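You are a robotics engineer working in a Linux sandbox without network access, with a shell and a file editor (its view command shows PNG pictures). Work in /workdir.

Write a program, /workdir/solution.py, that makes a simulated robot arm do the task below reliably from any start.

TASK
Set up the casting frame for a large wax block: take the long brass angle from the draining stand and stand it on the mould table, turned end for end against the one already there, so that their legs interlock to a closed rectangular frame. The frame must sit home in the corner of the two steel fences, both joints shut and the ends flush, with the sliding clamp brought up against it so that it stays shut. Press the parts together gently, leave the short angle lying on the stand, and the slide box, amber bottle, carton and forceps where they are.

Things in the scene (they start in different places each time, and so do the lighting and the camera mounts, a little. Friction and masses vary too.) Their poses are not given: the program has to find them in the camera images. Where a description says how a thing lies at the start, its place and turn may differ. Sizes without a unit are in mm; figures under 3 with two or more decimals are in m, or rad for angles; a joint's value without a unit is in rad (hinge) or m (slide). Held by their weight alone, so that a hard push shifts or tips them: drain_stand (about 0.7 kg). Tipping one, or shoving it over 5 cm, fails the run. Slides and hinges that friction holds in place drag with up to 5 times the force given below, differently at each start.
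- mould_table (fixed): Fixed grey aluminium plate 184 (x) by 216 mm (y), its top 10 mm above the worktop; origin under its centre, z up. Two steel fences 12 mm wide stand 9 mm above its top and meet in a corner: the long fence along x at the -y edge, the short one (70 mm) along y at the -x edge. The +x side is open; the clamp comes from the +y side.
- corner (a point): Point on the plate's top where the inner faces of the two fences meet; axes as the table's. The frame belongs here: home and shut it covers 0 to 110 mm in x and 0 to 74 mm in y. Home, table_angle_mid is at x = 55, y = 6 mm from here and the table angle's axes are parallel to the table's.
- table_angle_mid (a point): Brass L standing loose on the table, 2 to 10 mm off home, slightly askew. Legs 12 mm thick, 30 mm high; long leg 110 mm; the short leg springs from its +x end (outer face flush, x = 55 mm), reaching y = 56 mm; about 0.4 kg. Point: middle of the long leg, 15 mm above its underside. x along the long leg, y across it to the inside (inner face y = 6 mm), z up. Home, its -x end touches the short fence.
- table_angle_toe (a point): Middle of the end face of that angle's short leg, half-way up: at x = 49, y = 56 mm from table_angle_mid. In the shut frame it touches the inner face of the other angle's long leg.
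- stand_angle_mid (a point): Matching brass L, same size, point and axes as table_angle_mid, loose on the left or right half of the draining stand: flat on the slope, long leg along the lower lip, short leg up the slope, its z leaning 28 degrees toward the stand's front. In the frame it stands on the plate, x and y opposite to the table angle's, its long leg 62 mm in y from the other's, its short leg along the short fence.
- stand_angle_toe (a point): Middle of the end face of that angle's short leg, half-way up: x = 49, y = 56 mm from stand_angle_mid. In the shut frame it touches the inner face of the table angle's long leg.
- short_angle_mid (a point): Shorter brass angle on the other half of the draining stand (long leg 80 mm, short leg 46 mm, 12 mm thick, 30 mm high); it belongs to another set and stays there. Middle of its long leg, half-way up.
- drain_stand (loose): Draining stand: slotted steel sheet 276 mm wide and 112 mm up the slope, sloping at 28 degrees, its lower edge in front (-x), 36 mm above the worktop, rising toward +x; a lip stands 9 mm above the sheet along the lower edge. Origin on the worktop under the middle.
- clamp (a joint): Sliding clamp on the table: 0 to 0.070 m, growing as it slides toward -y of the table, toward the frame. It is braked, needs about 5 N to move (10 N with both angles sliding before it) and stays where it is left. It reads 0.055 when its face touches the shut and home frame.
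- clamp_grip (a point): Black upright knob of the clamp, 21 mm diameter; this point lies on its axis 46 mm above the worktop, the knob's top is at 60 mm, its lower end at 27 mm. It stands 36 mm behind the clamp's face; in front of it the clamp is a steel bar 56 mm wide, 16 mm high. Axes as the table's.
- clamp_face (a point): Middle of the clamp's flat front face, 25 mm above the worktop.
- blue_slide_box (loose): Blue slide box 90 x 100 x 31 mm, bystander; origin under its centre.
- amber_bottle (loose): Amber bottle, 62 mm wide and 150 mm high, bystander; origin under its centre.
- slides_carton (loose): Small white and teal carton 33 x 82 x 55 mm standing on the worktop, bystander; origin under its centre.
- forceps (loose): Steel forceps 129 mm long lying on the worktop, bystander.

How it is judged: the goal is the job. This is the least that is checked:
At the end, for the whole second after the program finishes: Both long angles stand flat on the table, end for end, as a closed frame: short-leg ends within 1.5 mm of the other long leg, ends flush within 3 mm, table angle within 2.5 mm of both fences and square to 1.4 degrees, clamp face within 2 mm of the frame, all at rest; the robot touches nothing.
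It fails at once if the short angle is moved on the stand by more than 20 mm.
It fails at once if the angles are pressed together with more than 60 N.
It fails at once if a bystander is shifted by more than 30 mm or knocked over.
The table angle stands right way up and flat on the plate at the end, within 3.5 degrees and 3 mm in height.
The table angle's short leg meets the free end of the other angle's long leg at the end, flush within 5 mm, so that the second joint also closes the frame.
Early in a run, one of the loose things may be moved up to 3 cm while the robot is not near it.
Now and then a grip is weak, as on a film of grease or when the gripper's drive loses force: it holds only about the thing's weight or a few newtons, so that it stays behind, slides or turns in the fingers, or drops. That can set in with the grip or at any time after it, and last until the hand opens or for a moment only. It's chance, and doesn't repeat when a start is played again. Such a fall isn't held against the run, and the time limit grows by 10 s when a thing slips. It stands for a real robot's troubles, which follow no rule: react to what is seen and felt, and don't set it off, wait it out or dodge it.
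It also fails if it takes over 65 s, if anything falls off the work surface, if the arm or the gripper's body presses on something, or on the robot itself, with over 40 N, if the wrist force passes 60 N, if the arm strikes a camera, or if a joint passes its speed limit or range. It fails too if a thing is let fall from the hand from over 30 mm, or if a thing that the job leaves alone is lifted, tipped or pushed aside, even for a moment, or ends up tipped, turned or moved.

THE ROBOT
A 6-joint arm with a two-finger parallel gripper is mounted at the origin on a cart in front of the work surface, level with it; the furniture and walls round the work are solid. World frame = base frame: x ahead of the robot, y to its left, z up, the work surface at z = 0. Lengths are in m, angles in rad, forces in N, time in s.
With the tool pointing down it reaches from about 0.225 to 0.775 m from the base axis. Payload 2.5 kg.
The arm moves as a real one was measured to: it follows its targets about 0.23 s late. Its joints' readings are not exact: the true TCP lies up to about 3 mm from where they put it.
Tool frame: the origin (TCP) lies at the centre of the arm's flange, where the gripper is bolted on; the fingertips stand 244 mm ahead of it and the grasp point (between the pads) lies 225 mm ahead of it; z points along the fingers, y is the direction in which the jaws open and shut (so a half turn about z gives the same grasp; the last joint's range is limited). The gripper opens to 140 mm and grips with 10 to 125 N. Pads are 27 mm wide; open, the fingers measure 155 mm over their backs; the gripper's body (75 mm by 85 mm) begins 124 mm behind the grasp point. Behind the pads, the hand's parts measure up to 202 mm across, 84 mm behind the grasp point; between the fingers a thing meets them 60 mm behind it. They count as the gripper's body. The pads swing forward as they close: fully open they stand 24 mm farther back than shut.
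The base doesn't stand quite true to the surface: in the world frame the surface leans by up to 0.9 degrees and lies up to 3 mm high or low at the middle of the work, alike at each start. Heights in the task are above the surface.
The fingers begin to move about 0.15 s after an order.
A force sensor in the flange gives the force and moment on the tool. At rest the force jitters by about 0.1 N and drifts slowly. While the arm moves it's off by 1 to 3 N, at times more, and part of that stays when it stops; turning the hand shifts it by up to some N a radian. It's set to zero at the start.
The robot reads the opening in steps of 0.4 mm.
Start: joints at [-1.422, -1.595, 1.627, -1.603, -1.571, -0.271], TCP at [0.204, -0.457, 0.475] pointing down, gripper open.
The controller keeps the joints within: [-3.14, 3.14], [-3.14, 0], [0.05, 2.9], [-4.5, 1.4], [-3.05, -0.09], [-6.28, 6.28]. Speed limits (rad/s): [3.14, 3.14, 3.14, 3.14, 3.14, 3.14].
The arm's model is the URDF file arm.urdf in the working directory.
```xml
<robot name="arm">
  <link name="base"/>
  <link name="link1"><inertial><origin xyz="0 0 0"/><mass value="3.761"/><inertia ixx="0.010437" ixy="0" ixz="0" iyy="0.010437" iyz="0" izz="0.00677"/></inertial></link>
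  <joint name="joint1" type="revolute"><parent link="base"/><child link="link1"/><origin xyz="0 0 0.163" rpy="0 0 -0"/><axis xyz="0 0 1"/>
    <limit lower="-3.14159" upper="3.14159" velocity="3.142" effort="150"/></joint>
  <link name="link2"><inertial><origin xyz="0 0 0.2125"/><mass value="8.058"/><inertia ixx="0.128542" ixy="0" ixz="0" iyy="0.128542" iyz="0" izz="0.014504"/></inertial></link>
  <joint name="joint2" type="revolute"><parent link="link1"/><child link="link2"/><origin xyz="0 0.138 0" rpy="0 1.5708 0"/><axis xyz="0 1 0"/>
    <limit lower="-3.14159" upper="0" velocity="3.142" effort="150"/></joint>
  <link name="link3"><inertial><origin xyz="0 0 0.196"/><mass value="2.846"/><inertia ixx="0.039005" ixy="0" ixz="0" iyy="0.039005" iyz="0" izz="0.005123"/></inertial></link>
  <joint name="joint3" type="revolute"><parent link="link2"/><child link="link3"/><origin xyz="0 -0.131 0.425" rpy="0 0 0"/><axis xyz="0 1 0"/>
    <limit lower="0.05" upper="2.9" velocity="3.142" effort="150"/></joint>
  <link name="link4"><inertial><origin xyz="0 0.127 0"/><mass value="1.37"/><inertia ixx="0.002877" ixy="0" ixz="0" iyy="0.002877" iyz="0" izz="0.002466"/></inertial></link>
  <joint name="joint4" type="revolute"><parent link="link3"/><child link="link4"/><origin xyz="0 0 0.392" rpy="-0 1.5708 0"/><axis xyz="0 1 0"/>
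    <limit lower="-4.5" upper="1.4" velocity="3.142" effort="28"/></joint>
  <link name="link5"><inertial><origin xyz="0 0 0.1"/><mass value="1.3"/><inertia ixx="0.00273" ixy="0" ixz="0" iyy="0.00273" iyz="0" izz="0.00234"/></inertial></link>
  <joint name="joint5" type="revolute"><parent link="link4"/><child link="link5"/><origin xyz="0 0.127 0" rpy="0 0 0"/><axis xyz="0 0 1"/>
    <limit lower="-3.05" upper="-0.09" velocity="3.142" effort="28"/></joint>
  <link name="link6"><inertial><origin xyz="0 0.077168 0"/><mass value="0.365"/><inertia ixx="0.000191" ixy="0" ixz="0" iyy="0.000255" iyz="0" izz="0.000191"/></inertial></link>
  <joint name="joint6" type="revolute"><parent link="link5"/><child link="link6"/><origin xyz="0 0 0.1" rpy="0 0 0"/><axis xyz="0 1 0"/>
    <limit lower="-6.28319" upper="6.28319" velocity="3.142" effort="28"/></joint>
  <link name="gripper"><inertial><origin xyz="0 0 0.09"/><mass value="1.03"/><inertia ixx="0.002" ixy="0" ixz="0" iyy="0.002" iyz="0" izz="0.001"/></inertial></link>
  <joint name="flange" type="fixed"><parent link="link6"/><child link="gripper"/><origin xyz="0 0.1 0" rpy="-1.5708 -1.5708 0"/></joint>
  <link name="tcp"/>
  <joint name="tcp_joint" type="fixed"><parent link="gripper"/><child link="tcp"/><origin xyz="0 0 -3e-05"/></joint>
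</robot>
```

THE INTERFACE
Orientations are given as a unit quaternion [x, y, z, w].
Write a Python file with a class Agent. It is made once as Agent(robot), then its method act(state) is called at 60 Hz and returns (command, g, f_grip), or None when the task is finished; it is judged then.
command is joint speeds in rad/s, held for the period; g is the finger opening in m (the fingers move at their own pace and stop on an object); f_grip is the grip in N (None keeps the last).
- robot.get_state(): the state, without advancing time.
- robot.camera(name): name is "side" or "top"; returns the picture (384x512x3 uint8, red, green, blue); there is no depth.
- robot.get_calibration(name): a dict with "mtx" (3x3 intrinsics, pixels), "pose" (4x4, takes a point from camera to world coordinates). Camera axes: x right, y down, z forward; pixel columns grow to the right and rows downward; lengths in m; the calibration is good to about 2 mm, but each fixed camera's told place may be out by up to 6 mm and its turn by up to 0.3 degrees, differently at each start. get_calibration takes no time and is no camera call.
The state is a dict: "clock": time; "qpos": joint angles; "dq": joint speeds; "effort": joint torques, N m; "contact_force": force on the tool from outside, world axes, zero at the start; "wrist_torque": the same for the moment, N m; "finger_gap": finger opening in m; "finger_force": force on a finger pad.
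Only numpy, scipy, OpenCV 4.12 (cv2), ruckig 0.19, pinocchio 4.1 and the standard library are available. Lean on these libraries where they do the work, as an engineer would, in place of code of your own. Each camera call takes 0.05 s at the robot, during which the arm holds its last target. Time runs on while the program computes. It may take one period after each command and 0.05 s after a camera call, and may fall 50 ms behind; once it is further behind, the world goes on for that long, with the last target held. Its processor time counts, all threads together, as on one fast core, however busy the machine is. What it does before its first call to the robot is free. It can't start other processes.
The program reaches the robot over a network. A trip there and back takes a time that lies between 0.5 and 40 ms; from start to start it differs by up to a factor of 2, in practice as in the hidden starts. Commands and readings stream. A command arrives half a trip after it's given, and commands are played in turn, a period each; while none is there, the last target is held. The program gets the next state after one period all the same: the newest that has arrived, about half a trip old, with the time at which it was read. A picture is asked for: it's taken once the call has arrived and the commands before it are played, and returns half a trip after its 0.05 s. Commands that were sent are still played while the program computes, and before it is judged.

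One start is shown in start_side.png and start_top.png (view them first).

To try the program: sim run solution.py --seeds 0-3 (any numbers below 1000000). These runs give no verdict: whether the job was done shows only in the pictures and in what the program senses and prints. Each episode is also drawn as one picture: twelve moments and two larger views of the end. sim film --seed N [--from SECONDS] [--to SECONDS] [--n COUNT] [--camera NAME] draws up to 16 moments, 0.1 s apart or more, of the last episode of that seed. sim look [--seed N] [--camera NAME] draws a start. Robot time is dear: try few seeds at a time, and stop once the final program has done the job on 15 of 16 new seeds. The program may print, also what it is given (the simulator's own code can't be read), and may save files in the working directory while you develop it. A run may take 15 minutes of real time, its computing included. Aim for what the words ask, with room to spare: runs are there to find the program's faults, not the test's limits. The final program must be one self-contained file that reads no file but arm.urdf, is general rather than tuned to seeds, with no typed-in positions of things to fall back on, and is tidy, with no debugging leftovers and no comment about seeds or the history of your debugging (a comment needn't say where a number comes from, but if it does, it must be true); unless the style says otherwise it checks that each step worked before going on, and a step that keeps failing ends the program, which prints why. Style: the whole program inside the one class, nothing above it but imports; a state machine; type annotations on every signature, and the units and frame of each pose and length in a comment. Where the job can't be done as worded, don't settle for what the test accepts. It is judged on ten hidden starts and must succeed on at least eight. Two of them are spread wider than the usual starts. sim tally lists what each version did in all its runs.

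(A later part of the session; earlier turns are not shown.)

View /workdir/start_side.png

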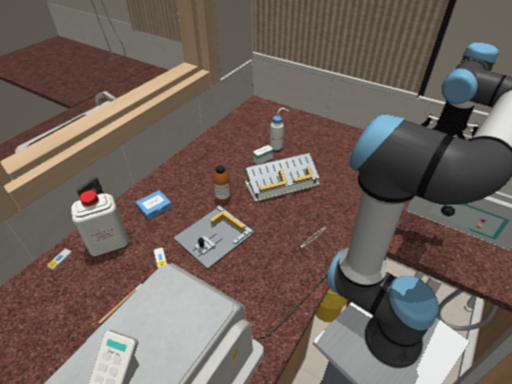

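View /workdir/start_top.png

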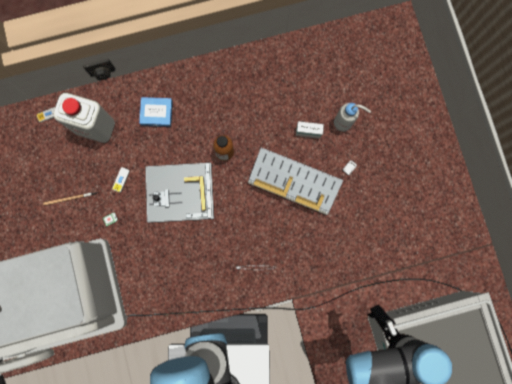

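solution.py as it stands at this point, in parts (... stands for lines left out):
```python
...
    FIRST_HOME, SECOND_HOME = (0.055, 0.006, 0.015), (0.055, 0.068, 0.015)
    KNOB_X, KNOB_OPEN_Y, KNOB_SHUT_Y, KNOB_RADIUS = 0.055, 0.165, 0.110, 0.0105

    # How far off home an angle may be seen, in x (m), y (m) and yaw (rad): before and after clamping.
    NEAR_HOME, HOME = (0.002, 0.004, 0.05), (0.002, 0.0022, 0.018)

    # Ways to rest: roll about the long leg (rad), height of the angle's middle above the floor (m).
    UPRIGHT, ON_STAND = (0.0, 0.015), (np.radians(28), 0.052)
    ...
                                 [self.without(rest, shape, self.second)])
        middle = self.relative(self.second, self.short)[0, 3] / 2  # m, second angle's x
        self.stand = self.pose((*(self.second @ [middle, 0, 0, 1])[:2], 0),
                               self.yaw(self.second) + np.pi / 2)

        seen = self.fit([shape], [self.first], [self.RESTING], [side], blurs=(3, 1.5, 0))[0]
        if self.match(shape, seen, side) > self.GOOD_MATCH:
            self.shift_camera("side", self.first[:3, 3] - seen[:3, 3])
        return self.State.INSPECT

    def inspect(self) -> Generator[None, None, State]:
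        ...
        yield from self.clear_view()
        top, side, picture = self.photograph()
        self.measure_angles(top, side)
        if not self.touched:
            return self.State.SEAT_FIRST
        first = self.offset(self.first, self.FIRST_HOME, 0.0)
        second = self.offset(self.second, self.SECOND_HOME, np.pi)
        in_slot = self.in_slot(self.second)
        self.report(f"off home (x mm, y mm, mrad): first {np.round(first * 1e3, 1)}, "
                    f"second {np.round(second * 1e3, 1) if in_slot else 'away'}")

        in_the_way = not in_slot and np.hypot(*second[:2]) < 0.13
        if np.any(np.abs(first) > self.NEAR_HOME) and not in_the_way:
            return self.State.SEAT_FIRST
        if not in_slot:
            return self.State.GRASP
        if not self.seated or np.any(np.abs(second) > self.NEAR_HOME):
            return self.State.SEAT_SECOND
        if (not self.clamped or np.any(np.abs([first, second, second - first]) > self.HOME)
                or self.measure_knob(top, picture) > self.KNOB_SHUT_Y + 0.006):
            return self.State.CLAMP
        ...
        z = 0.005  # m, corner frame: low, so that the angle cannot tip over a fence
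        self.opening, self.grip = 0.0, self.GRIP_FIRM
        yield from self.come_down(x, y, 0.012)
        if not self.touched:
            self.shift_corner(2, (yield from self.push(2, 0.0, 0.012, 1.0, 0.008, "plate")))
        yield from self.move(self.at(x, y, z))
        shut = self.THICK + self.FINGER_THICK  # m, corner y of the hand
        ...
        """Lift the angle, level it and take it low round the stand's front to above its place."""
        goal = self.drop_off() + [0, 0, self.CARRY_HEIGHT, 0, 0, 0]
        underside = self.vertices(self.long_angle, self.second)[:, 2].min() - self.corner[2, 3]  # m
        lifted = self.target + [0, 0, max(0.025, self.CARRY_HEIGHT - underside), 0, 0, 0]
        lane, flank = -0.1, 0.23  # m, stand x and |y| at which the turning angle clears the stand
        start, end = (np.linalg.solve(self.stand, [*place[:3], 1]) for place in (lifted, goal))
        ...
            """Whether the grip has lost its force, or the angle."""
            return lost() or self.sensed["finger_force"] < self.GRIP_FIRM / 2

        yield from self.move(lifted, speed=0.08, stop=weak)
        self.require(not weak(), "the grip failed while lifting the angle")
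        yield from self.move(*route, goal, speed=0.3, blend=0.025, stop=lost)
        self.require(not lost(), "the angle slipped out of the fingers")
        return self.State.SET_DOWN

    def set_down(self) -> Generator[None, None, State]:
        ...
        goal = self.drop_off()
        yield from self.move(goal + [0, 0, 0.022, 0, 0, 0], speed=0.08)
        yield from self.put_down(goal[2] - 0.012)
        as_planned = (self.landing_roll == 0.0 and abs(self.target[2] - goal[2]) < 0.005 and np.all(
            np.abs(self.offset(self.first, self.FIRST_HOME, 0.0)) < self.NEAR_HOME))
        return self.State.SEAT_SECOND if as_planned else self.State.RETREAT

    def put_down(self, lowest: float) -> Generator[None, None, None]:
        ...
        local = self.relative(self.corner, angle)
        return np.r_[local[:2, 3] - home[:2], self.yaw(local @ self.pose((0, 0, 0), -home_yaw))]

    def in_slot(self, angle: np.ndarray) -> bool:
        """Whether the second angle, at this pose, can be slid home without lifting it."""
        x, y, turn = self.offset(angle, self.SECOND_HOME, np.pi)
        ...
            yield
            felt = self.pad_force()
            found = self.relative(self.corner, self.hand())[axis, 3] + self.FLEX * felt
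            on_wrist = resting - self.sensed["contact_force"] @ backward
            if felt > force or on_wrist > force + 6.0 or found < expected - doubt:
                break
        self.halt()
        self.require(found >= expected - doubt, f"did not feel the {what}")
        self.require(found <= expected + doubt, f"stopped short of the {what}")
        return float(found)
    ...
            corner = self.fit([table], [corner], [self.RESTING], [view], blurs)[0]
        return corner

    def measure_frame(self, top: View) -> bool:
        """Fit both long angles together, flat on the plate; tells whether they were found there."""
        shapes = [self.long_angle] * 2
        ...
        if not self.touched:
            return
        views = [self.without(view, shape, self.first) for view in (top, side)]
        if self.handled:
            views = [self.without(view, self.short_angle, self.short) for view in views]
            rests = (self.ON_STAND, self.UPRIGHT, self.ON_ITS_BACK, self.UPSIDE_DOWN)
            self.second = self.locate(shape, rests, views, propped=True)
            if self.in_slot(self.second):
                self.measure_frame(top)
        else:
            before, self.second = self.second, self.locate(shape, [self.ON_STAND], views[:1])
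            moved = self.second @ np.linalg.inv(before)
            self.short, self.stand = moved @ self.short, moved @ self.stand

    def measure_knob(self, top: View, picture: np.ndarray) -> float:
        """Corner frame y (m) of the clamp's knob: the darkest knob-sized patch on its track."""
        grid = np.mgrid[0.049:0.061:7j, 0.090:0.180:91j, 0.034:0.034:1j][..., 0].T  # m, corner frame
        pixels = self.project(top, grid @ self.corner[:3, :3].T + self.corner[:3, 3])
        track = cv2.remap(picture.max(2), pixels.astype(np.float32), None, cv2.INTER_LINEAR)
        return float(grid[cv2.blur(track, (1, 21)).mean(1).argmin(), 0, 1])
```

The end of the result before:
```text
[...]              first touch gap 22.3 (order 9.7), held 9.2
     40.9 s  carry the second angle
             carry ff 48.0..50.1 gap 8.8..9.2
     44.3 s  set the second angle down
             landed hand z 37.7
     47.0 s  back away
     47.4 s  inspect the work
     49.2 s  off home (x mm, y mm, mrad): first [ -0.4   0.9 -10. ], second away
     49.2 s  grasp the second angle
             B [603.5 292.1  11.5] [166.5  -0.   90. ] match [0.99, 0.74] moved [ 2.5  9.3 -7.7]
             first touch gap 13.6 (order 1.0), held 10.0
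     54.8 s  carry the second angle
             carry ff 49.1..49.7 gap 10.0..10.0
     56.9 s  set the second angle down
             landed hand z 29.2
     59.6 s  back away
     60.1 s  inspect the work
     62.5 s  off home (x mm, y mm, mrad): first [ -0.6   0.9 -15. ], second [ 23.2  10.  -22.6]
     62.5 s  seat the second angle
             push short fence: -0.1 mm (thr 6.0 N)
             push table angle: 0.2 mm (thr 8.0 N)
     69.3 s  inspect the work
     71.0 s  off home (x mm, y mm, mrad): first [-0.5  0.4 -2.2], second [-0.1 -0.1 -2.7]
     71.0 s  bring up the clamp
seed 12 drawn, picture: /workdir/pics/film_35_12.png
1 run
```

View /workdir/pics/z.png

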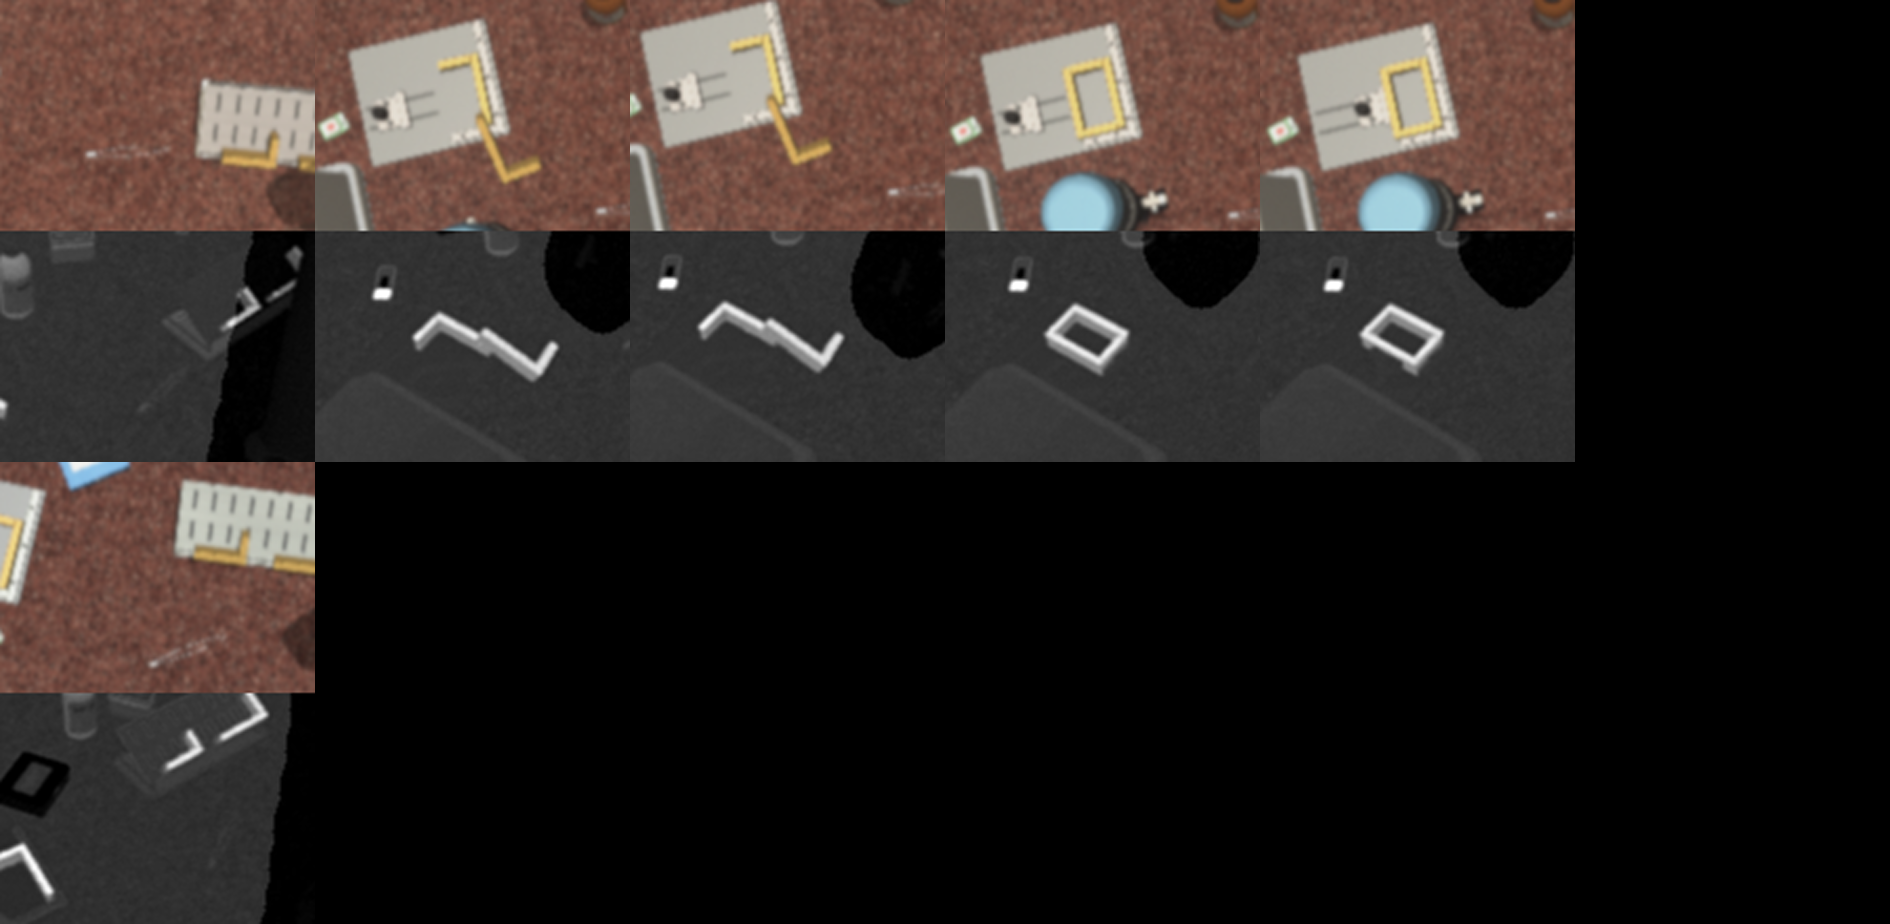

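```bash
cd /workdir; python - <<'E'
s=open('solution.py').read()
def rep(a,b,n=1):
    global s
    assert s.count(a)==n,(a,s.count(a))
    s=s.replace(a,b)
def sect(a,b,new): rep(s[s.index(a):s.index(b)],new)
rep('''        seen = self.fit([shape], [self.first], [self.RESTING], [side], blurs=(3, 1.5, 0))[0]
        if self.match(shape, seen, side) > self.GOOD_MATCH:
            self.shift_camera("side", self.first[:3, 3] - seen[:3, 3])
''','''        self.align_side(side, shape, self.first)
''')
rep('''                               self.yaw(self.second) + np.pi / 2)

''','''                               self.yaw(self.second) + np.pi / 2)
''')
rep('''    def measure_frame(''','''    def align_side(self, side: View, shape: np.ndarray, pose: np.ndarray) -> View:
        """Shift the side camera and its view to agree with the top camera's pose of an angle."""
        seen = self.fit([shape], [pose], [self.RESTING], [side], blurs=(3, 1.5, 0))[0]
        if self.match(shape, seen, side) < self.GOOD_MATCH:
            return side
        shift = pose[:3, 3] - seen[:3, 3]  # m, world frame
        self.shift_camera("side", shift)
        return side._replace(projection=side.projection @ self.pose(-shift), eye=side.eye + shift)

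    def measure_frame(''')
sect('''        if not self.touched:
            return
        views''',"    def measure_knob",'''        if self.handled:
            others = ((shape, self.first), (self.short_angle, self.short))
            nearest = min(others, key=lambda other: np.linalg.norm((other[1] - self.second)[:2, 3]))
            views = [top, self.align_side(side, *nearest)]
            for other in others:
                views = [self.without(view, *other) for view in views]
            rests = (self.ON_STAND, self.UPRIGHT, self.ON_ITS_BACK, self.UPSIDE_DOWN)
            self.second = self.locate(shape, rests, views, propped=True)
            if self.in_slot(self.second):
                self.measure_frame(top)
        elif self.touched:
            found = self.locate(shape, [self.ON_STAND], [self.without(top, shape, self.first)])
            moved = found @ np.linalg.inv(self.second)
            self.second, self.short, self.stand = found, moved @ self.short, moved @ self.stand

''')
rep("> 0.007:","> 0.01:")
rep('''        yield from self.move(lifted, speed=0.08, stop=weak)
        self.require(not weak(), "the grip failed while lifting the angle")
''','''        yield from self.move(lifted, speed=0.08, stop=weak)
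        if weak():
            yield from self.put_down(picked[2])
            raise self.Setback("the grip went weak, so the angle was put back")
''')
rep('''        lifted = self.target + [0''','''        picked = self.target
        lifted = picked + [0''')
rep('''            on_wrist = resting - self.sensed["contact_force"] @ backward
            if felt > force or on_wrist > force + 6.0 or found < expected - doubt:
                break
        self.halt()
''','''            bumped = resting - self.sensed["contact_force"] @ backward > force + 10.0
            if felt > force or bumped or found < expected - doubt:
                break
        self.halt()
        self.require(felt > force or not bumped, "the hand bumped into something")
''')
rep("np.any(np.abs(first) > self.NEAR_HOME) and not in_the_way","self.astray(first, self.State.SEAT_FIRST) and not in_the_way")
rep("np.any(np.abs(second) > self.NEAR_HOME)","self.astray(second, self.State.SEAT_SECOND)")
rep('''        as_planned = (self.landing_roll == 0.0 and abs(self.target[2] - goal[2]) < 0.005 and np.all(
            np.abs(self.offset(self.first, self.FIRST_HOME, 0.0)) < self.NEAR_HOME))
''','''        first = self.offset(self.first, self.FIRST_HOME, 0.0)
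        as_planned = (self.landing_roll == 0.0 and abs(self.target[2] - goal[2]) < 0.005
                      and not self.astray(first, self.State.SEAT_FIRST))
''')
rep('''    # How far off home an angle may be seen, in x (m), y (m) and yaw (rad): before and after clamping.
    NEAR_HOME, HOME = (0.002, 0.004, 0.05), (0.002, 0.0022, 0.018)
''','''    HOME_LIMITS = (0.002, 0.0022, 0.018)  # x (m), y (m), yaw (rad) off home, as seen at the end
''')
rep("]) > self.HOME)","]) > self.HOME_LIMITS)")
rep('''    def in_slot(''','''    def astray(self, offset: np.ndarray, seating: State) -> bool:
        """Whether an angle this far off home (m, m, rad) needs its seating step again.

        The clamp takes up a little in y and yaw but nothing in x, so a doubtful x gets one more go.
        """
        fussy = not self.clamped and self.tries[seating] < 2
        return bool(np.any(np.abs(offset) > (0.0013 if fussy else self.HOME_LIMITS[0], 0.004, 0.05)))

    def in_slot(''')
open('solution.py','w').write(s)
E
awk 'length>100{print FILENAME": "FNR": "length}' solution.py; cat solution.py
```

```text
solution.py: 124: 102
solution.py: 193: 103
solution.py: 390: 101
solution.py: 437: 103
solution.py: 439: 102
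solution.py: 446: 104
solution.py: 470: 101
solution.py: 655: 108
solution.py: 745: 101
solution.py: 771: 103
solution.py: 822: 101
solution.py: 823: 102
solution.py: 873: 101
solution.py: 933: 101
solution.py: 958: 101
from collections import Counter
from enum import Enum
from typing import Any, Callable, Generator, NamedTuple, Optional, Sequence

import cv2
import numpy as np
import pinocchio as pin
import ruckig
from scipy.optimize import approx_fprime, least_squares


class Agent:
    """Closes the brass casting frame on the mould table and clamps it.

    Lengths are in m, angles in rad, forces in N and times in s; px are pixels.
    A pose is a 4x4 matrix from a body's frame to the world frame, unless said otherwise.
      corner frame: at the corner of the fences on the plate's top, with the table's axes.
      angle frame:  at the middle of the long leg, x along it, y toward the toe, z up.
      stand frame:  on the worktop under the middle of the lip, x toward the slope's top.
      hand frame:   between the shut fingertips, y along the jaws, z back toward the wrist.
    A hand target is [x, y, z, yaw, pitch, roll] of the hand frame in the world frame.
    The "first" angle is the one on the table, the "second" the long one from the stand.

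    Each state is a generator that yields once per control period and returns the next state.
    """

    class State(Enum):
        SURVEY = "find the table and the angles"
        INSPECT = "inspect the work"
        SEAT_FIRST = "seat the table angle"
        GRASP = "grasp the second angle"
        CARRY = "carry the second angle"
        SET_DOWN = "set the second angle down"
        SEAT_SECOND = "seat the second angle"
        CLAMP = "bring up the clamp"
        RETREAT = "back away"
        DONE = "done"
        FAILED = "failed"

    class Setback(Exception):
        """A step's check has failed."""

    class View(NamedTuple):
        """One camera's picture, reduced to a channel that is about 1 on the thing sought."""
        image: np.ndarray
        visible: np.ndarray  # 1 where the picture is to be used, else 0
        projection: np.ndarray  # 3x4, world frame (m) to px
        eye: np.ndarray  # camera centre, world frame, m

    # The arm and the hand.
    PERIOD = 1 / 60  # s
    LEAD = 0.12  # s, targets run this far ahead, to cancel the slowest part of the arm's lag
    SETTLE = 0.25  # s, until the arm has caught up with a target that has stopped
    JOINT_SPEED = 2.7  # rad/s
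    FINGER_REACH = 0.244  # m, flange to shut fingertips
    FINGER_THICK = 0.0075  # m, along hand y
    PAD_HALF = 0.0135  # m, along hand x
    FLEX = 8e-5  # m/N, sideways give of the fingertips that the joint readings don't show
    BUMP = 25.0  # N, a change of wrist force that stops a free move
    GRIP_FIRM, GRIP_LIGHT = 50.0, 12.0  # N
    ASTRIDE = 0.028  # m, opening that leaves a leg free between the pads
    TRAVEL_Z = 0.19  # m, world z of the fingertips that clears the bottle
    CARRY_HEIGHT = 0.048  # m, of the carried angle's underside above the plate
    MAX_TRIES = 5  # of any one step

    # The angles, in the angle frame, m.
    LONG = (0.110, 0.062)  # outer lengths of the two legs
    SHORT = (0.080, 0.046)
    THICK, HEIGHT = 0.012, 0.030
    BALANCE_X = 0.015  # centre of mass of a long angle

    # The table, in the corner frame, m.
    PLATE = (-0.018, 0.166, -0.018, 0.198)  # x and y limits
    PLATE_Z, FENCE_Z = 0.010, 0.009  # plate above worktop, fences above plate
    FIRST_HOME, SECOND_HOME = (0.055, 0.006, 0.015), (0.055, 0.068, 0.015)
    KNOB_X, KNOB_OPEN_Y, KNOB_SHUT_Y, KNOB_RADIUS = 0.055, 0.165, 0.110, 0.0105

    HOME_LIMITS = (0.002, 0.0022, 0.018)  # x (m), y (m), yaw (rad) off home, as seen at the end

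    # Ways to rest: roll about the long leg (rad), height of the angle's middle above the floor (m).
    UPRIGHT, ON_STAND = (0.0, 0.015), (np.radians(28), 0.052)
    ON_ITS_BACK, UPSIDE_DOWN = (np.pi / 2, 0.006), (np.pi, 0.015)

    # How far a fit may stray from its guess: world x, y, z (m), turns about them (rad); 0 is fixed.
    RESTING = (0.02, 0.02, 0.0, 0.0, 0.0, 0.3)
    PROPPED = (0.02, 0.02, 0.015, 0.2, 0.2, 0.3)

    # Weights of red, green and blue: BRASS ignores grey and the worktop, GREY the worktop.
    BRASS = np.float32([-0.14, 0.76, -0.63]) / 45
    GREY = np.float32([-0.58, 0.0, 1.0]) / 70
    BLUR = 0.7  # px, of the cameras
    GOOD_MATCH = 0.8  # share of an angle's outline that must be seen

    def __init__(self, robot: Any) -> None:
        cv2.setNumThreads(1)
        self.model = pin.buildModelFromUrdf("arm.urdf")
        self.data = self.model.createData()
        self.flange = self.model.getFrameId("tcp")
        self.flange_to_hand = pin.SE3(self.pose((0, 0, self.FINGER_REACH), roll=np.pi))
        self.long_angle = self.angle_faces(*self.LONG)
        self.short_angle = self.angle_faces(*self.SHORT)

        self.robot = robot
        self.cameras = {name: dict(robot.get_calibration(name)) for name in ("top", "side")}
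        self.sensed = robot.get_state()
        self.joints = np.array(self.sensed["qpos"])  # rad, the controller's joint targets
        self.target = self.to_target(self.hand(), 0.0)  # hand target
        self.velocity = np.zeros(6)  # of the hand target, m/s and rad/s
        self.opening, self.grip = 0.0, self.GRIP_FIRM  # m, N

        # Poses, all set by survey().
        self.corner = self.first = self.second = self.short = self.stand = np.eye(4)
        self.hold = np.eye(4)  # pose of the gripping hand in the angle frame
        self.landing_roll = 0.0  # rad, at which the held angle is to be set down
        self.drag = 0.0  # N, of the clamp's brake
        self.touched = False  # the corner has been felt, and the cameras aligned with it
        self.handled = False  # the second angle has been gripped, so it may lie anyhow
        self.seated = False  # the second angle has been felt to meet the fence and the first
        self.clamped = False  # the clamp has been felt to meet the shut frame
        self.tries = Counter()  # by state
        self.machine = self.run()

    def act(self, state: dict) -> Optional[tuple[np.ndarray, float, float]]:
        """Advance the state machine a period; returns joint speeds (rad/s), opening (m), grip (N)."""
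        self.sensed = state
        try:
            next(self.machine)
        except StopIteration:
            return None
        speeds = (self.solve(self.target + self.LEAD * self.velocity) - self.joints) / self.PERIOD
        speeds /= max(1.0, np.abs(speeds).max() / self.JOINT_SPEED)
        self.joints = self.joints + speeds * self.PERIOD
        return speeds, self.opening, self.grip

    # ------------------------------------------------------------------ state machine

    def run(self) -> Generator[None, None, None]:
        """Run states until the job is done or one step has been tried too often."""
        states = self.State
        steps = {states.SURVEY: self.survey, states.INSPECT: self.inspect,
                 states.SEAT_FIRST: self.seat_first, states.GRASP: self.grasp,
                 states.CARRY: self.carry, states.SET_DOWN: self.set_down,
                 states.SEAT_SECOND: self.seat_second, states.CLAMP: self.clamp,
                 states.RETREAT: self.retreat}
        state, reason = states.SURVEY, ""
        while state not in (states.DONE, states.FAILED):
            if self.tries[state] >= self.MAX_TRIES:
                self.report(f"giving up: cannot {state.value}: {reason}")
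                state = states.FAILED
                continue
            self.report(state.value)
            try:
                following = yield from steps[state]()
                if state not in (states.INSPECT, states.RETREAT):
                    self.tries[state] += 1
                    reason = "the result keeps failing the inspection"
            except self.Setback as setback:
                reason = str(setback)
                self.report(f"setback: {reason}")
                self.tries[state] += 1
                following = state if state is states.SURVEY else states.RETREAT
            state = following
        self.report(state.value)

    def report(self, text: str) -> None:
        """Print a line with the time."""
        print(f"{self.sensed['clock']:5.1f} s  {text}")

    def survey(self) -> Generator[None, None, State]:
        """From the start pose, find the table and the three angles, and align the two cameras."""
        yield
        top, side, picture = self.photograph()
        grey = top._replace(image=picture @ self.GREY)
        shape = self.long_angle
        guesses = self.search(shape, 0.0, self.PLATE_Z + self.HEIGHT / 2, top, count=3)
        guess = max(guesses, key=lambda pose: self.plate_cover(pose, grey))
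        self.first = self.fit([shape], [guess], [self.RESTING], [top])[0]
        self.require(self.match(shape, self.first, top) > self.GOOD_MATCH
                     and self.plate_cover(self.first, grey) > 0.7, "no angle seen on a grey plate")
        self.corner = self.fit_table(grey, top)

        rest = self.without(top, shape, self.first)
        self.second = self.locate(shape, [self.ON_STAND], [rest])
        self.short = self.locate(self.short_angle, [self.ON_STAND],
                                 [self.without(rest, shape, self.second)])
        middle = self.relative(self.second, self.short)[0, 3] / 2  # m, second angle's x
        self.stand = self.pose((*(self.second @ [middle, 0, 0, 1])[:2], 0),
                               self.yaw(self.second) + np.pi / 2)
        self.align_side(side, shape, self.first)
        return self.State.INSPECT

    def inspect(self) -> Generator[None, None, State]:
        """Move out of the cameras' way, measure the angles and the clamp, and choose the next step."""
        yield from self.clear_view()
        top, side, picture = self.photograph()
        self.measure_angles(top, side)
        if not self.touched:
            return self.State.SEAT_FIRST
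        first = self.offset(self.first, self.FIRST_HOME, 0.0)
        second = self.offset(self.second, self.SECOND_HOME, np.pi)
        in_slot = self.in_slot(self.second)
        self.report(f"off home (x mm, y mm, mrad): first {np.round(first * 1e3, 1)}, "
                    f"second {np.round(second * 1e3, 1) if in_slot else 'away'}")

        in_the_way = not in_slot and np.hypot(*second[:2]) < 0.13
        if self.astray(first, self.State.SEAT_FIRST) and not in_the_way:
            return self.State.SEAT_FIRST
        if not in_slot:
            return self.State.GRASP
        if not self.seated or self.astray(second, self.State.SEAT_SECOND):
            return self.State.SEAT_SECOND
        if (not self.clamped or np.any(np.abs([first, second, second - first]) > self.HOME_LIMITS)
                or self.measure_knob(top, picture) > self.KNOB_SHUT_Y + 0.006):
            return self.State.CLAMP
        return self.State.DONE

    def seat_first(self) -> Generator[None, None, State]:
        """Push the table angle against both fences with shut fingers.

        The first time, contacts with the plate and the fences show where the corner really is.
        """
        doubt = 0.004 if self.touched else 0.019  # m, sideways uncertainty of the corner
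        angle = self.relative(self.corner, self.first)
        x, y = (angle @ [0.008, self.THICK / 2 + self.FINGER_THICK + doubt, 0, 1])[:2]
        z = 0.005  # m, corner frame: low, so that the angle cannot tip over a fence
        self.opening, self.grip = 0.0, self.GRIP_FIRM
        yield from self.come_down(x, y, 0.012)
        if not self.touched:
            self.shift_corner(2, (yield from self.push(2, 0.0, 0.012, 1.0, 0.008, "plate")))
        yield from self.move(self.at(x, y, z))
        shut = self.THICK + self.FINGER_THICK  # m, corner y of the hand
        felt = yield from self.push(1, shut, doubt, 6.0, 0.016, "long fence")
        y = shut + 0.006
        if not self.touched:
            self.shift_corner(1, felt - shut)
            yield from self.move(self.at(x, y, z))
            felt = yield from self.push(0, self.PAD_HALF, doubt, 3.0, 0.016, "short fence")
            self.shift_corner(0, felt - self.PAD_HALF)
            x, self.touched = self.PAD_HALF + 0.008, True

        shut = self.LONG[0] + self.PAD_HALF  # m, corner x of the hand
        behind = shut + angle[0, 3] - self.FIRST_HOME[0] + 0.006
        lane = self.THICK + 0.001  # m, corner y: in line with the long leg and the centre of mass
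        over = self.HEIGHT + 0.018
        yield from self.move(self.at(x, y, z))
        yield from self.move(self.at(x, y, over), self.at(behind, lane, over), blend=0.008)
        yield from self.move(self.at(behind, lane, z), speed=0.1)
        yield from self.push(0, shut, 0.004, 6.0, 0.012, "short fence")
        self.first = self.corner @ self.pose(self.FIRST_HOME)
        yield from self.move(self.at(shut + 0.004, lane, z))
        return self.State.INSPECT

    def grasp(self) -> Generator[None, None, State]:
        """Grip the second angle, wherever it lies."""
        self.hold, self.landing_roll = self.choose_hold()
        on_stand = self.rests_like(self.second, self.ON_STAND[0])
        uphill = 0.0015 if on_stand else 0.0  # m, so that closing does not push it into the lip
        grip = self.second @ self.pose((0, uphill, 0)) @ self.hold
        self.require(grip[2, 2] > np.cos(0.8), "the angle lies so that the hand cannot get at it")
        near_yaw = self.drop_off()[3]

        def above(height: float) -> np.ndarray:
            """Hand target this far (m) back from the grip, along the fingers."""
            return self.to_target(grip @ self.pose((0, 0, height)), near_yaw)

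        corners = self.vertices(self.long_angle, self.relative(grip, self.second))
        clear = corners[:, 2].max() + 0.012  # m, back from the grip: past the whole angle
        self.opening, self.grip, self.seated = 0.034, self.GRIP_LIGHT, False
        aloft = np.r_[above(0.1)[:2], self.TRAVEL_Z, above(0)[3:]]
        yield from self.move(aloft, above(clear + 0.03), above(clear), blend=0.025)
        yield from self.move(above(0.009), speed=0.02, stop=self.touching)
        self.require(not self.touching(), "a finger met something beside the angle")
        yield from self.move(above(0.0), speed=0.012, stop=self.touching)
        if self.touching():
            yield from self.move(self.backed_off(0.002))
        self.handled = True
        for opening in np.linspace(self.opening, 0.0, 36):
            self.opening = opening
            yield
        self.grip = self.GRIP_FIRM
        yield from self.wait(0.2)
        self.require(self.holding() and self.sensed["finger_gap"] < self.THICK + 0.003,
                     "the fingers did not close on a leg")
        return self.State.CARRY

    def carry(self) -> Generator[None, None, State]:
< truncated lines 302-734 >
....roll([[0, 0, 0], [0, 1, 0], [0, 1, 1], [0, 0, 1]], axis, 1),
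                                high, low)
                quad[:, axis] = level
                faces.append([*quad.ravel(), *sign * np.eye(3)[axis], tone])
        return np.array(faces)

    def angle_faces(self, long_leg: float, short_leg: float) -> np.ndarray:
        """Faces of an angle with the given outer leg lengths (m), in the angle frame."""
        x, y, z = long_leg / 2, self.THICK / 2, self.HEIGHT / 2
        toe = self.box_faces((x - self.THICK, y, -z), (x, short_leg - y, z))
        return np.vstack([self.box_faces((-x, -y, -z), (x, y, z)), np.delete(toe, 2, axis=0)])

    def window(self, view: View, shapes: Sequence[np.ndarray], poses: Sequence[np.ndarray],
               margin: int) -> tuple[slice, slice]:
        """Rows and columns of the picture that hold the bodies, with a margin (px)."""
        pixels = self.project(view, np.vstack(list(map(self.vertices, shapes, poses))))[:, ::-1]
        size = np.array(view.image.shape)
        low = np.clip(pixels.min(0).astype(int) - margin, 0, size - 2)
        high = np.clip(pixels.max(0).astype(int) + margin + 2, low + 2, size)
        return slice(low[0], high[0]), slice(low[1], high[1])

    def render(self, view: View, shapes: Sequence[np.ndarray], poses: Sequence[np.ndarray],
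               window: tuple[slice, slice], blur: float = BLUR) -> np.ndarray:
        """How the bodies would look in a window of the view, blurred by blur (px)."""
        fine = 6  # drawn this much larger, then shrunk
        quads = np.vstack(list(map(self.vertices, shapes, poses))).reshape(-1, 4, 3)
        normals = np.vstack([shape[:, 12:15] @ pose[:3, :3].T for shape, pose in zip(shapes, poses)])
        sight = view.eye - quads.mean(1)
        facing = np.sum(normals * sight, 1) / np.linalg.norm(sight, axis=1)
        tones = np.concatenate([shape[:, 15] for shape in shapes]) * (
            0.27 + 0.35 * np.maximum(normals[:, 2], 0) + 0.38 * facing)
        rows, columns = window
        size = (columns.stop - columns.start, rows.stop - rows.start)
        outlines = (self.project(view, quads) - (columns.start, rows.start) + 0.5) * fine - 0.5
        outlines = np.round(outlines * 16).astype(np.int32)
        canvas = np.zeros((size[1] * fine, size[0] * fine), np.uint8)
        for face in np.argsort(quads[..., 2].mean(1) + 0.001 * normals[:, 2]):
            if facing[face] > 0:
                cv2.fillConvexPoly(canvas, outlines[face], float(160 * tones[face]), shift=4)
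        small = cv2.resize(canvas, size, interpolation=cv2.INTER_AREA).astype(np.float32) / 160
        return cv2.GaussianBlur(small, (0, 0), blur)

    def misfit(self, view: View, shapes: Sequence[np.ndarray], poses: Sequence[np.ndarray],
               window: tuple[slice, slice], blur: float = 0.0) -> np.ndarray:
        """Picture minus rendering in a window, both blurred by a further blur (px).

        The rendering's brightness follows the picture's locally, which allows for shadows.
        """
        seen, visible = view.image[window], view.visible[window]
        if blur:
            seen = cv2.GaussianBlur(seen, (0, 0), blur)
        drawn = self.render(view, shapes, poses, window, float(np.hypot(self.BLUR, blur))) * visible
        gain = ((cv2.blur(seen * drawn, (11, 11)) + 1e-3) / (cv2.blur(drawn * drawn, (11, 11)) + 1e-3))
        return (seen * visible - np.clip(gain, 0.55, 1.4) * drawn).ravel()

    def fit(self, shapes: Sequence[np.ndarray], guesses: Sequence[np.ndarray],
            spreads: Sequence[Sequence[float]], views: Sequence[View],
            blurs: Sequence[float] = (1.5, 0)) -> list[np.ndarray]:
        """Poses near the guesses at which the bodies best explain the views, coarse to fine."""
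        spreads = np.array(spreads)
        free = spreads > 0
        units = np.tile([0.001] * 3 + [0.02] * 3, (len(shapes), 1))[free]  # m and rad per unit
        windows = [self.window(view, shapes, guesses, int(4 + 2 * blurs[0])) for view in views]

        def poses(change: np.ndarray) -> list[np.ndarray]:
            """The guesses, shifted and turned about world axes by a change (in units)."""
            moves = np.zeros(spreads.shape)
            moves[free] = change * units
            return [pin.SE3(pin.exp3(move[3:]) @ guess[:3, :3], guess[:3, 3] + move[:3]).homogeneous
                    for move, guess in zip(moves, guesses)]

        def errors(change: np.ndarray, blur: float) -> np.ndarray:
            """Misfit of all views, and the pull back toward the guesses."""
            moved = poses(change)
            return np.concatenate([self.misfit(view, shapes, moved, window, blur)
                                   for view, window in zip(views, windows)]
                                  + [0.2 * change * units / spreads[free]])

        def slopes(change: np.ndarray, blur: float) -> np.ndarray:
            """Jacobian of the errors, by steps longer than the rendering's grain."""
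            return approx_fprime(change - 0.3, errors, 0.6 + 0.4 * blur, blur)

        change = np.zeros(free.sum())
        for blur in blurs:
            change = least_squares(errors, change, slopes, args=(blur,), loss="soft_l1",
                                   f_scale=0.15, x_scale=5.0, ftol=2e-3, max_nfev=8).x
        return poses(change)

    def stencil(self, drawn: np.ndarray) -> np.ndarray:
        """Weights that sum to 1 over a body's outline, and to about 0 over any broad patch."""
        solid = np.minimum(2 * drawn, 1)
        weights = solid - cv2.GaussianBlur(solid, (0, 0), 4)
        return weights / max(float(np.sum(weights * solid)), 1e-6)

    def match(self, shape: np.ndarray, pose: np.ndarray, view: View) -> float:
        """Share of a body's outline that shows in the view at this pose."""
        window = self.window(view, [shape], [pose], 1)
        solid = np.minimum(2 * self.render(view, [shape], [pose], window), 1)
        seen = np.clip(2.5 * view.image[window], 0, 1) * view.visible[window]
        return float(np.sum(solid * np.minimum(seen, solid)) / max(np.sum(solid * solid), 1e-6))

    def search(self, shape: np.ndarray, roll: float, height: float, view: View,
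               count: int = 1) -> list[np.ndarray]:
        """Rough poses, best first and apart, of an angle with a given roll (rad) and world z (m)."""
        reach = self.window(view, [self.box_faces((0.22, -0.55, 0), (0.85, 0.55, 0))], [np.eye(4)], 0)
        seen = np.clip(2 * view.image[reach], 0, 1) * view.visible[reach]
        seen = cv2.GaussianBlur(seen, (0, 0), 1.0)
        origin = np.array([reach[1].start, reach[0].start])  # px
        column, row = origin + np.array(seen.shape[::-1]) // 2
        middle = self.unproject(view, np.array([column, row], float), height)
        around = (slice(row - 30, row + 31), slice(column - 30, column + 31))
        yaws = np.radians(np.arange(0, 360, 10))
        scores = np.array([cv2.filter2D(seen, -1, self.stencil(self.render(
            view, [shape], [self.pose(middle, yaw, roll=roll)], around))) for yaw in yaws])
        best, poses = scores.max(0), []
        for _ in range(count):
            column, row = cv2.minMaxLoc(best)[3]
            place = self.unproject(view, origin + np.array([column, row], float), height)
            poses.append(self.pose(place, yaws[scores[:, row, column].argmax()], roll=roll))
            cv2.circle(best, (column, row), 22, 0, -1)
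        return poses

    def explained(self, shape: np.ndarray, pose: np.ndarray, views: Sequence[View]) -> float:
        """How much of the brass in the views an angle at this pose accounts for."""
        total = 0.0
        for view in views:
            window = self.window(view, [shape], [pose], 3)
            total += (np.sum((view.image * view.visible)[window] ** 2)
                      - np.sum(self.misfit(view, [shape], [pose], window) ** 2))
        return float(total)

    def locate(self, shape: np.ndarray, rests: Sequence[tuple[float, float]],
               views: Sequence[View], propped: bool = False) -> np.ndarray:
        """Pose of an angle that rests in one of the given ways, or if allowed is propped up askew.

        It is searched for in the first view and fitted to all of them.
        """
        poses = []
        for roll, height in rests:
            guess = self.search(shape, roll, height, views[0])[0]
            floor = self.floor(guess[:3, 3])
            guess[:3, 3] = self.unproject(views[0], self.project(views[0], guess[:3, 3]),
                                          floor + height)
            for turn in (0.0, np.pi) if (roll, height) == self.ON_ITS_BACK else (0.0,):
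                turned = self.pose(guess[:3, 3], self.yaw(guess) + turn, roll=roll)
                poses += self.fit([shape], [turned], [self.RESTING], views[:1])
        poses.sort(key=lambda pose: -self.explained(shape, pose, views))
        pose = poses[0]
        if propped:
            askew = max((self.fit([shape], [guess], [self.PROPPED], views, (2.5, 1, 0))[0]
                         for guess in poses[:2]), key=lambda fit: self.explained(shape, fit, views))
            if askew[2, :3] @ pose[2, :3] < np.cos(0.12) or abs(askew[2, 3] - pose[2, 3]) > 0.01:
                if self.explained(shape, askew, views) > 1.03 * self.explained(shape, pose, views):
                    pose = askew
        self.require(self.match(shape, pose, views[0]) > self.GOOD_MATCH, "an angle is not in sight")
        return pose

    def without(self, view: View, shape: np.ndarray, pose: np.ndarray) -> View:
        """The view with a body, at a known pose, taken out of it."""
        window = self.window(view, [shape], [pose], 3)
        image = view.image.copy()
        image[window] = self.misfit(view, [shape], [pose], window).reshape(image[window].shape)
        return view._replace(image=image)

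    def plate_cover(self, angle: np.ndarray, grey: View) -> float:
        """Share of the plate that is grey, supposing that the angle at this pose is near home."""
        corner = angle @ np.linalg.inv(self.pose(self.FIRST_HOME))
        grid = np.mgrid[0:0.15:12j, 0:0.18:12j, 0:0:1j].reshape(3, -1).T  # m, corner frame
        pixels = self.project(grey, grid @ corner[:3, :3].T + corner[:3, 3]).astype(np.float32)
        return float(np.mean(cv2.remap(grey.image, pixels[None], None, cv2.INTER_LINEAR) > 0.3))

    def fit_table(self, grey: View, brass: View) -> np.ndarray:
        """Pose of the corner frame, from the plate's edges, starting from the table angle."""
        left, right, front, back = self.PLATE
        table = np.vstack([
            self.box_faces((left, front, -self.PLATE_Z), (right, back, 0)),
            self.box_faces((left + 0.002, -0.012, 0), (right - 0.002, 0, self.FENCE_Z), 1.15),
            self.box_faces((-0.012, 0, 0), (0, 0.070, self.FENCE_Z), 1.15)])
        corner = self.first @ np.linalg.inv(self.pose(np.add(self.FIRST_HOME, (0.005, 0.004, 0))))
        for band, blurs in ((13, (1.5,)), (6, (0,))):
            outline = np.array([corner @ [x, y, 0, 1] for x, y in
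                                ((left, front), (right, front), (right, back), (left, back))])
            edges = cv2.polylines(np.zeros_like(grey.visible),
                                  [np.round(self.project(grey, outline[:, :3])).astype(np.int32)],
                                  True, 1, band)
            view = grey._replace(visible=grey.visible * edges * (np.abs(brass.image) < 0.35))
            corner = self.fit([table], [corner], [self.RESTING], [view], blurs)[0]
        return corner

    def align_side(self, side: View, shape: np.ndarray, pose: np.ndarray) -> View:
        """Shift the side camera and its view to agree with the top camera's pose of an angle."""
        seen = self.fit([shape], [pose], [self.RESTING], [side], blurs=(3, 1.5, 0))[0]
        if self.match(shape, seen, side) < self.GOOD_MATCH:
            return side
        shift = pose[:3, 3] - seen[:3, 3]  # m, world frame
        self.shift_camera("side", shift)
        return side._replace(projection=side.projection @ self.pose(-shift), eye=side.eye + shift)

    def measure_frame(self, top: View) -> bool:
        """Fit both long angles together, flat on the plate; tells whether they were found there."""
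        shapes = [self.long_angle] * 2
        flat = [self.pose((*pose[:2, 3], self.corner[2, 3] + self.HEIGHT / 2), self.yaw(pose))
                for pose in (self.first, self.second)]
        poses = self.fit(shapes, flat, [self.RESTING] * 2, [top])
        found = min(self.match(self.long_angle, pose, top) for pose in poses) > 0.9
        if found:
            self.first, self.second = poses
        return found

    def measure_angles(self, top: View, side: View) -> None:
        """Update the poses of the long angles that matter now, and of the stand if it has moved."""
        shape = self.long_angle
        if self.in_slot(self.second) and self.measure_frame(top):
            return
        table = self.window(top, [self.box_faces((0, 0, 0), (0.125, 0.075, 0.03))], [self.corner], 1)
        if top.visible[table].mean() > 0.9:
            self.first = self.fit([shape], [self.first], [self.RESTING], [top])[0]
            if self.match(shape, self.first, top) < self.GOOD_MATCH:
                near = np.zeros_like(top.visible)
                near[table] = 1
                near = cv2.dilate(near, np.ones((21, 21))) * top.visible
                self.first = self.locate(shape, [self.UPRIGHT], [top._replace(visible=near)])
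        if self.handled:
            others = ((shape, self.first), (self.short_angle, self.short))
            nearest = min(others, key=lambda other: np.linalg.norm((other[1] - self.second)[:2, 3]))
            views = [top, self.align_side(side, *nearest)]
            for other in others:
                views = [self.without(view, *other) for view in views]
            rests = (self.ON_STAND, self.UPRIGHT, self.ON_ITS_BACK, self.UPSIDE_DOWN)
            self.second = self.locate(shape, rests, views, propped=True)
            if self.in_slot(self.second):
                self.measure_frame(top)
        elif self.touched:
            found = self.locate(shape, [self.ON_STAND], [self.without(top, shape, self.first)])
            moved = found @ np.linalg.inv(self.second)
            self.second, self.short, self.stand = found, moved @ self.short, moved @ self.stand

    def measure_knob(self, top: View, picture: np.ndarray) -> float:
        """Corner frame y (m) of the clamp's knob: the darkest knob-sized patch on its track."""
        grid = np.mgrid[0.049:0.061:7j, 0.090:0.180:91j, 0.034:0.034:1j][..., 0].T  # m, corner frame
        pixels = self.project(top, grid @ self.corner[:3, :3].T + self.corner[:3, 3])
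        track = cv2.remap(picture.max(2), pixels.astype(np.float32), None, cv2.INTER_LINEAR)
        return float(grid[cv2.blur(track, (1, 21)).mean(1).argmin(), 0, 1])
```

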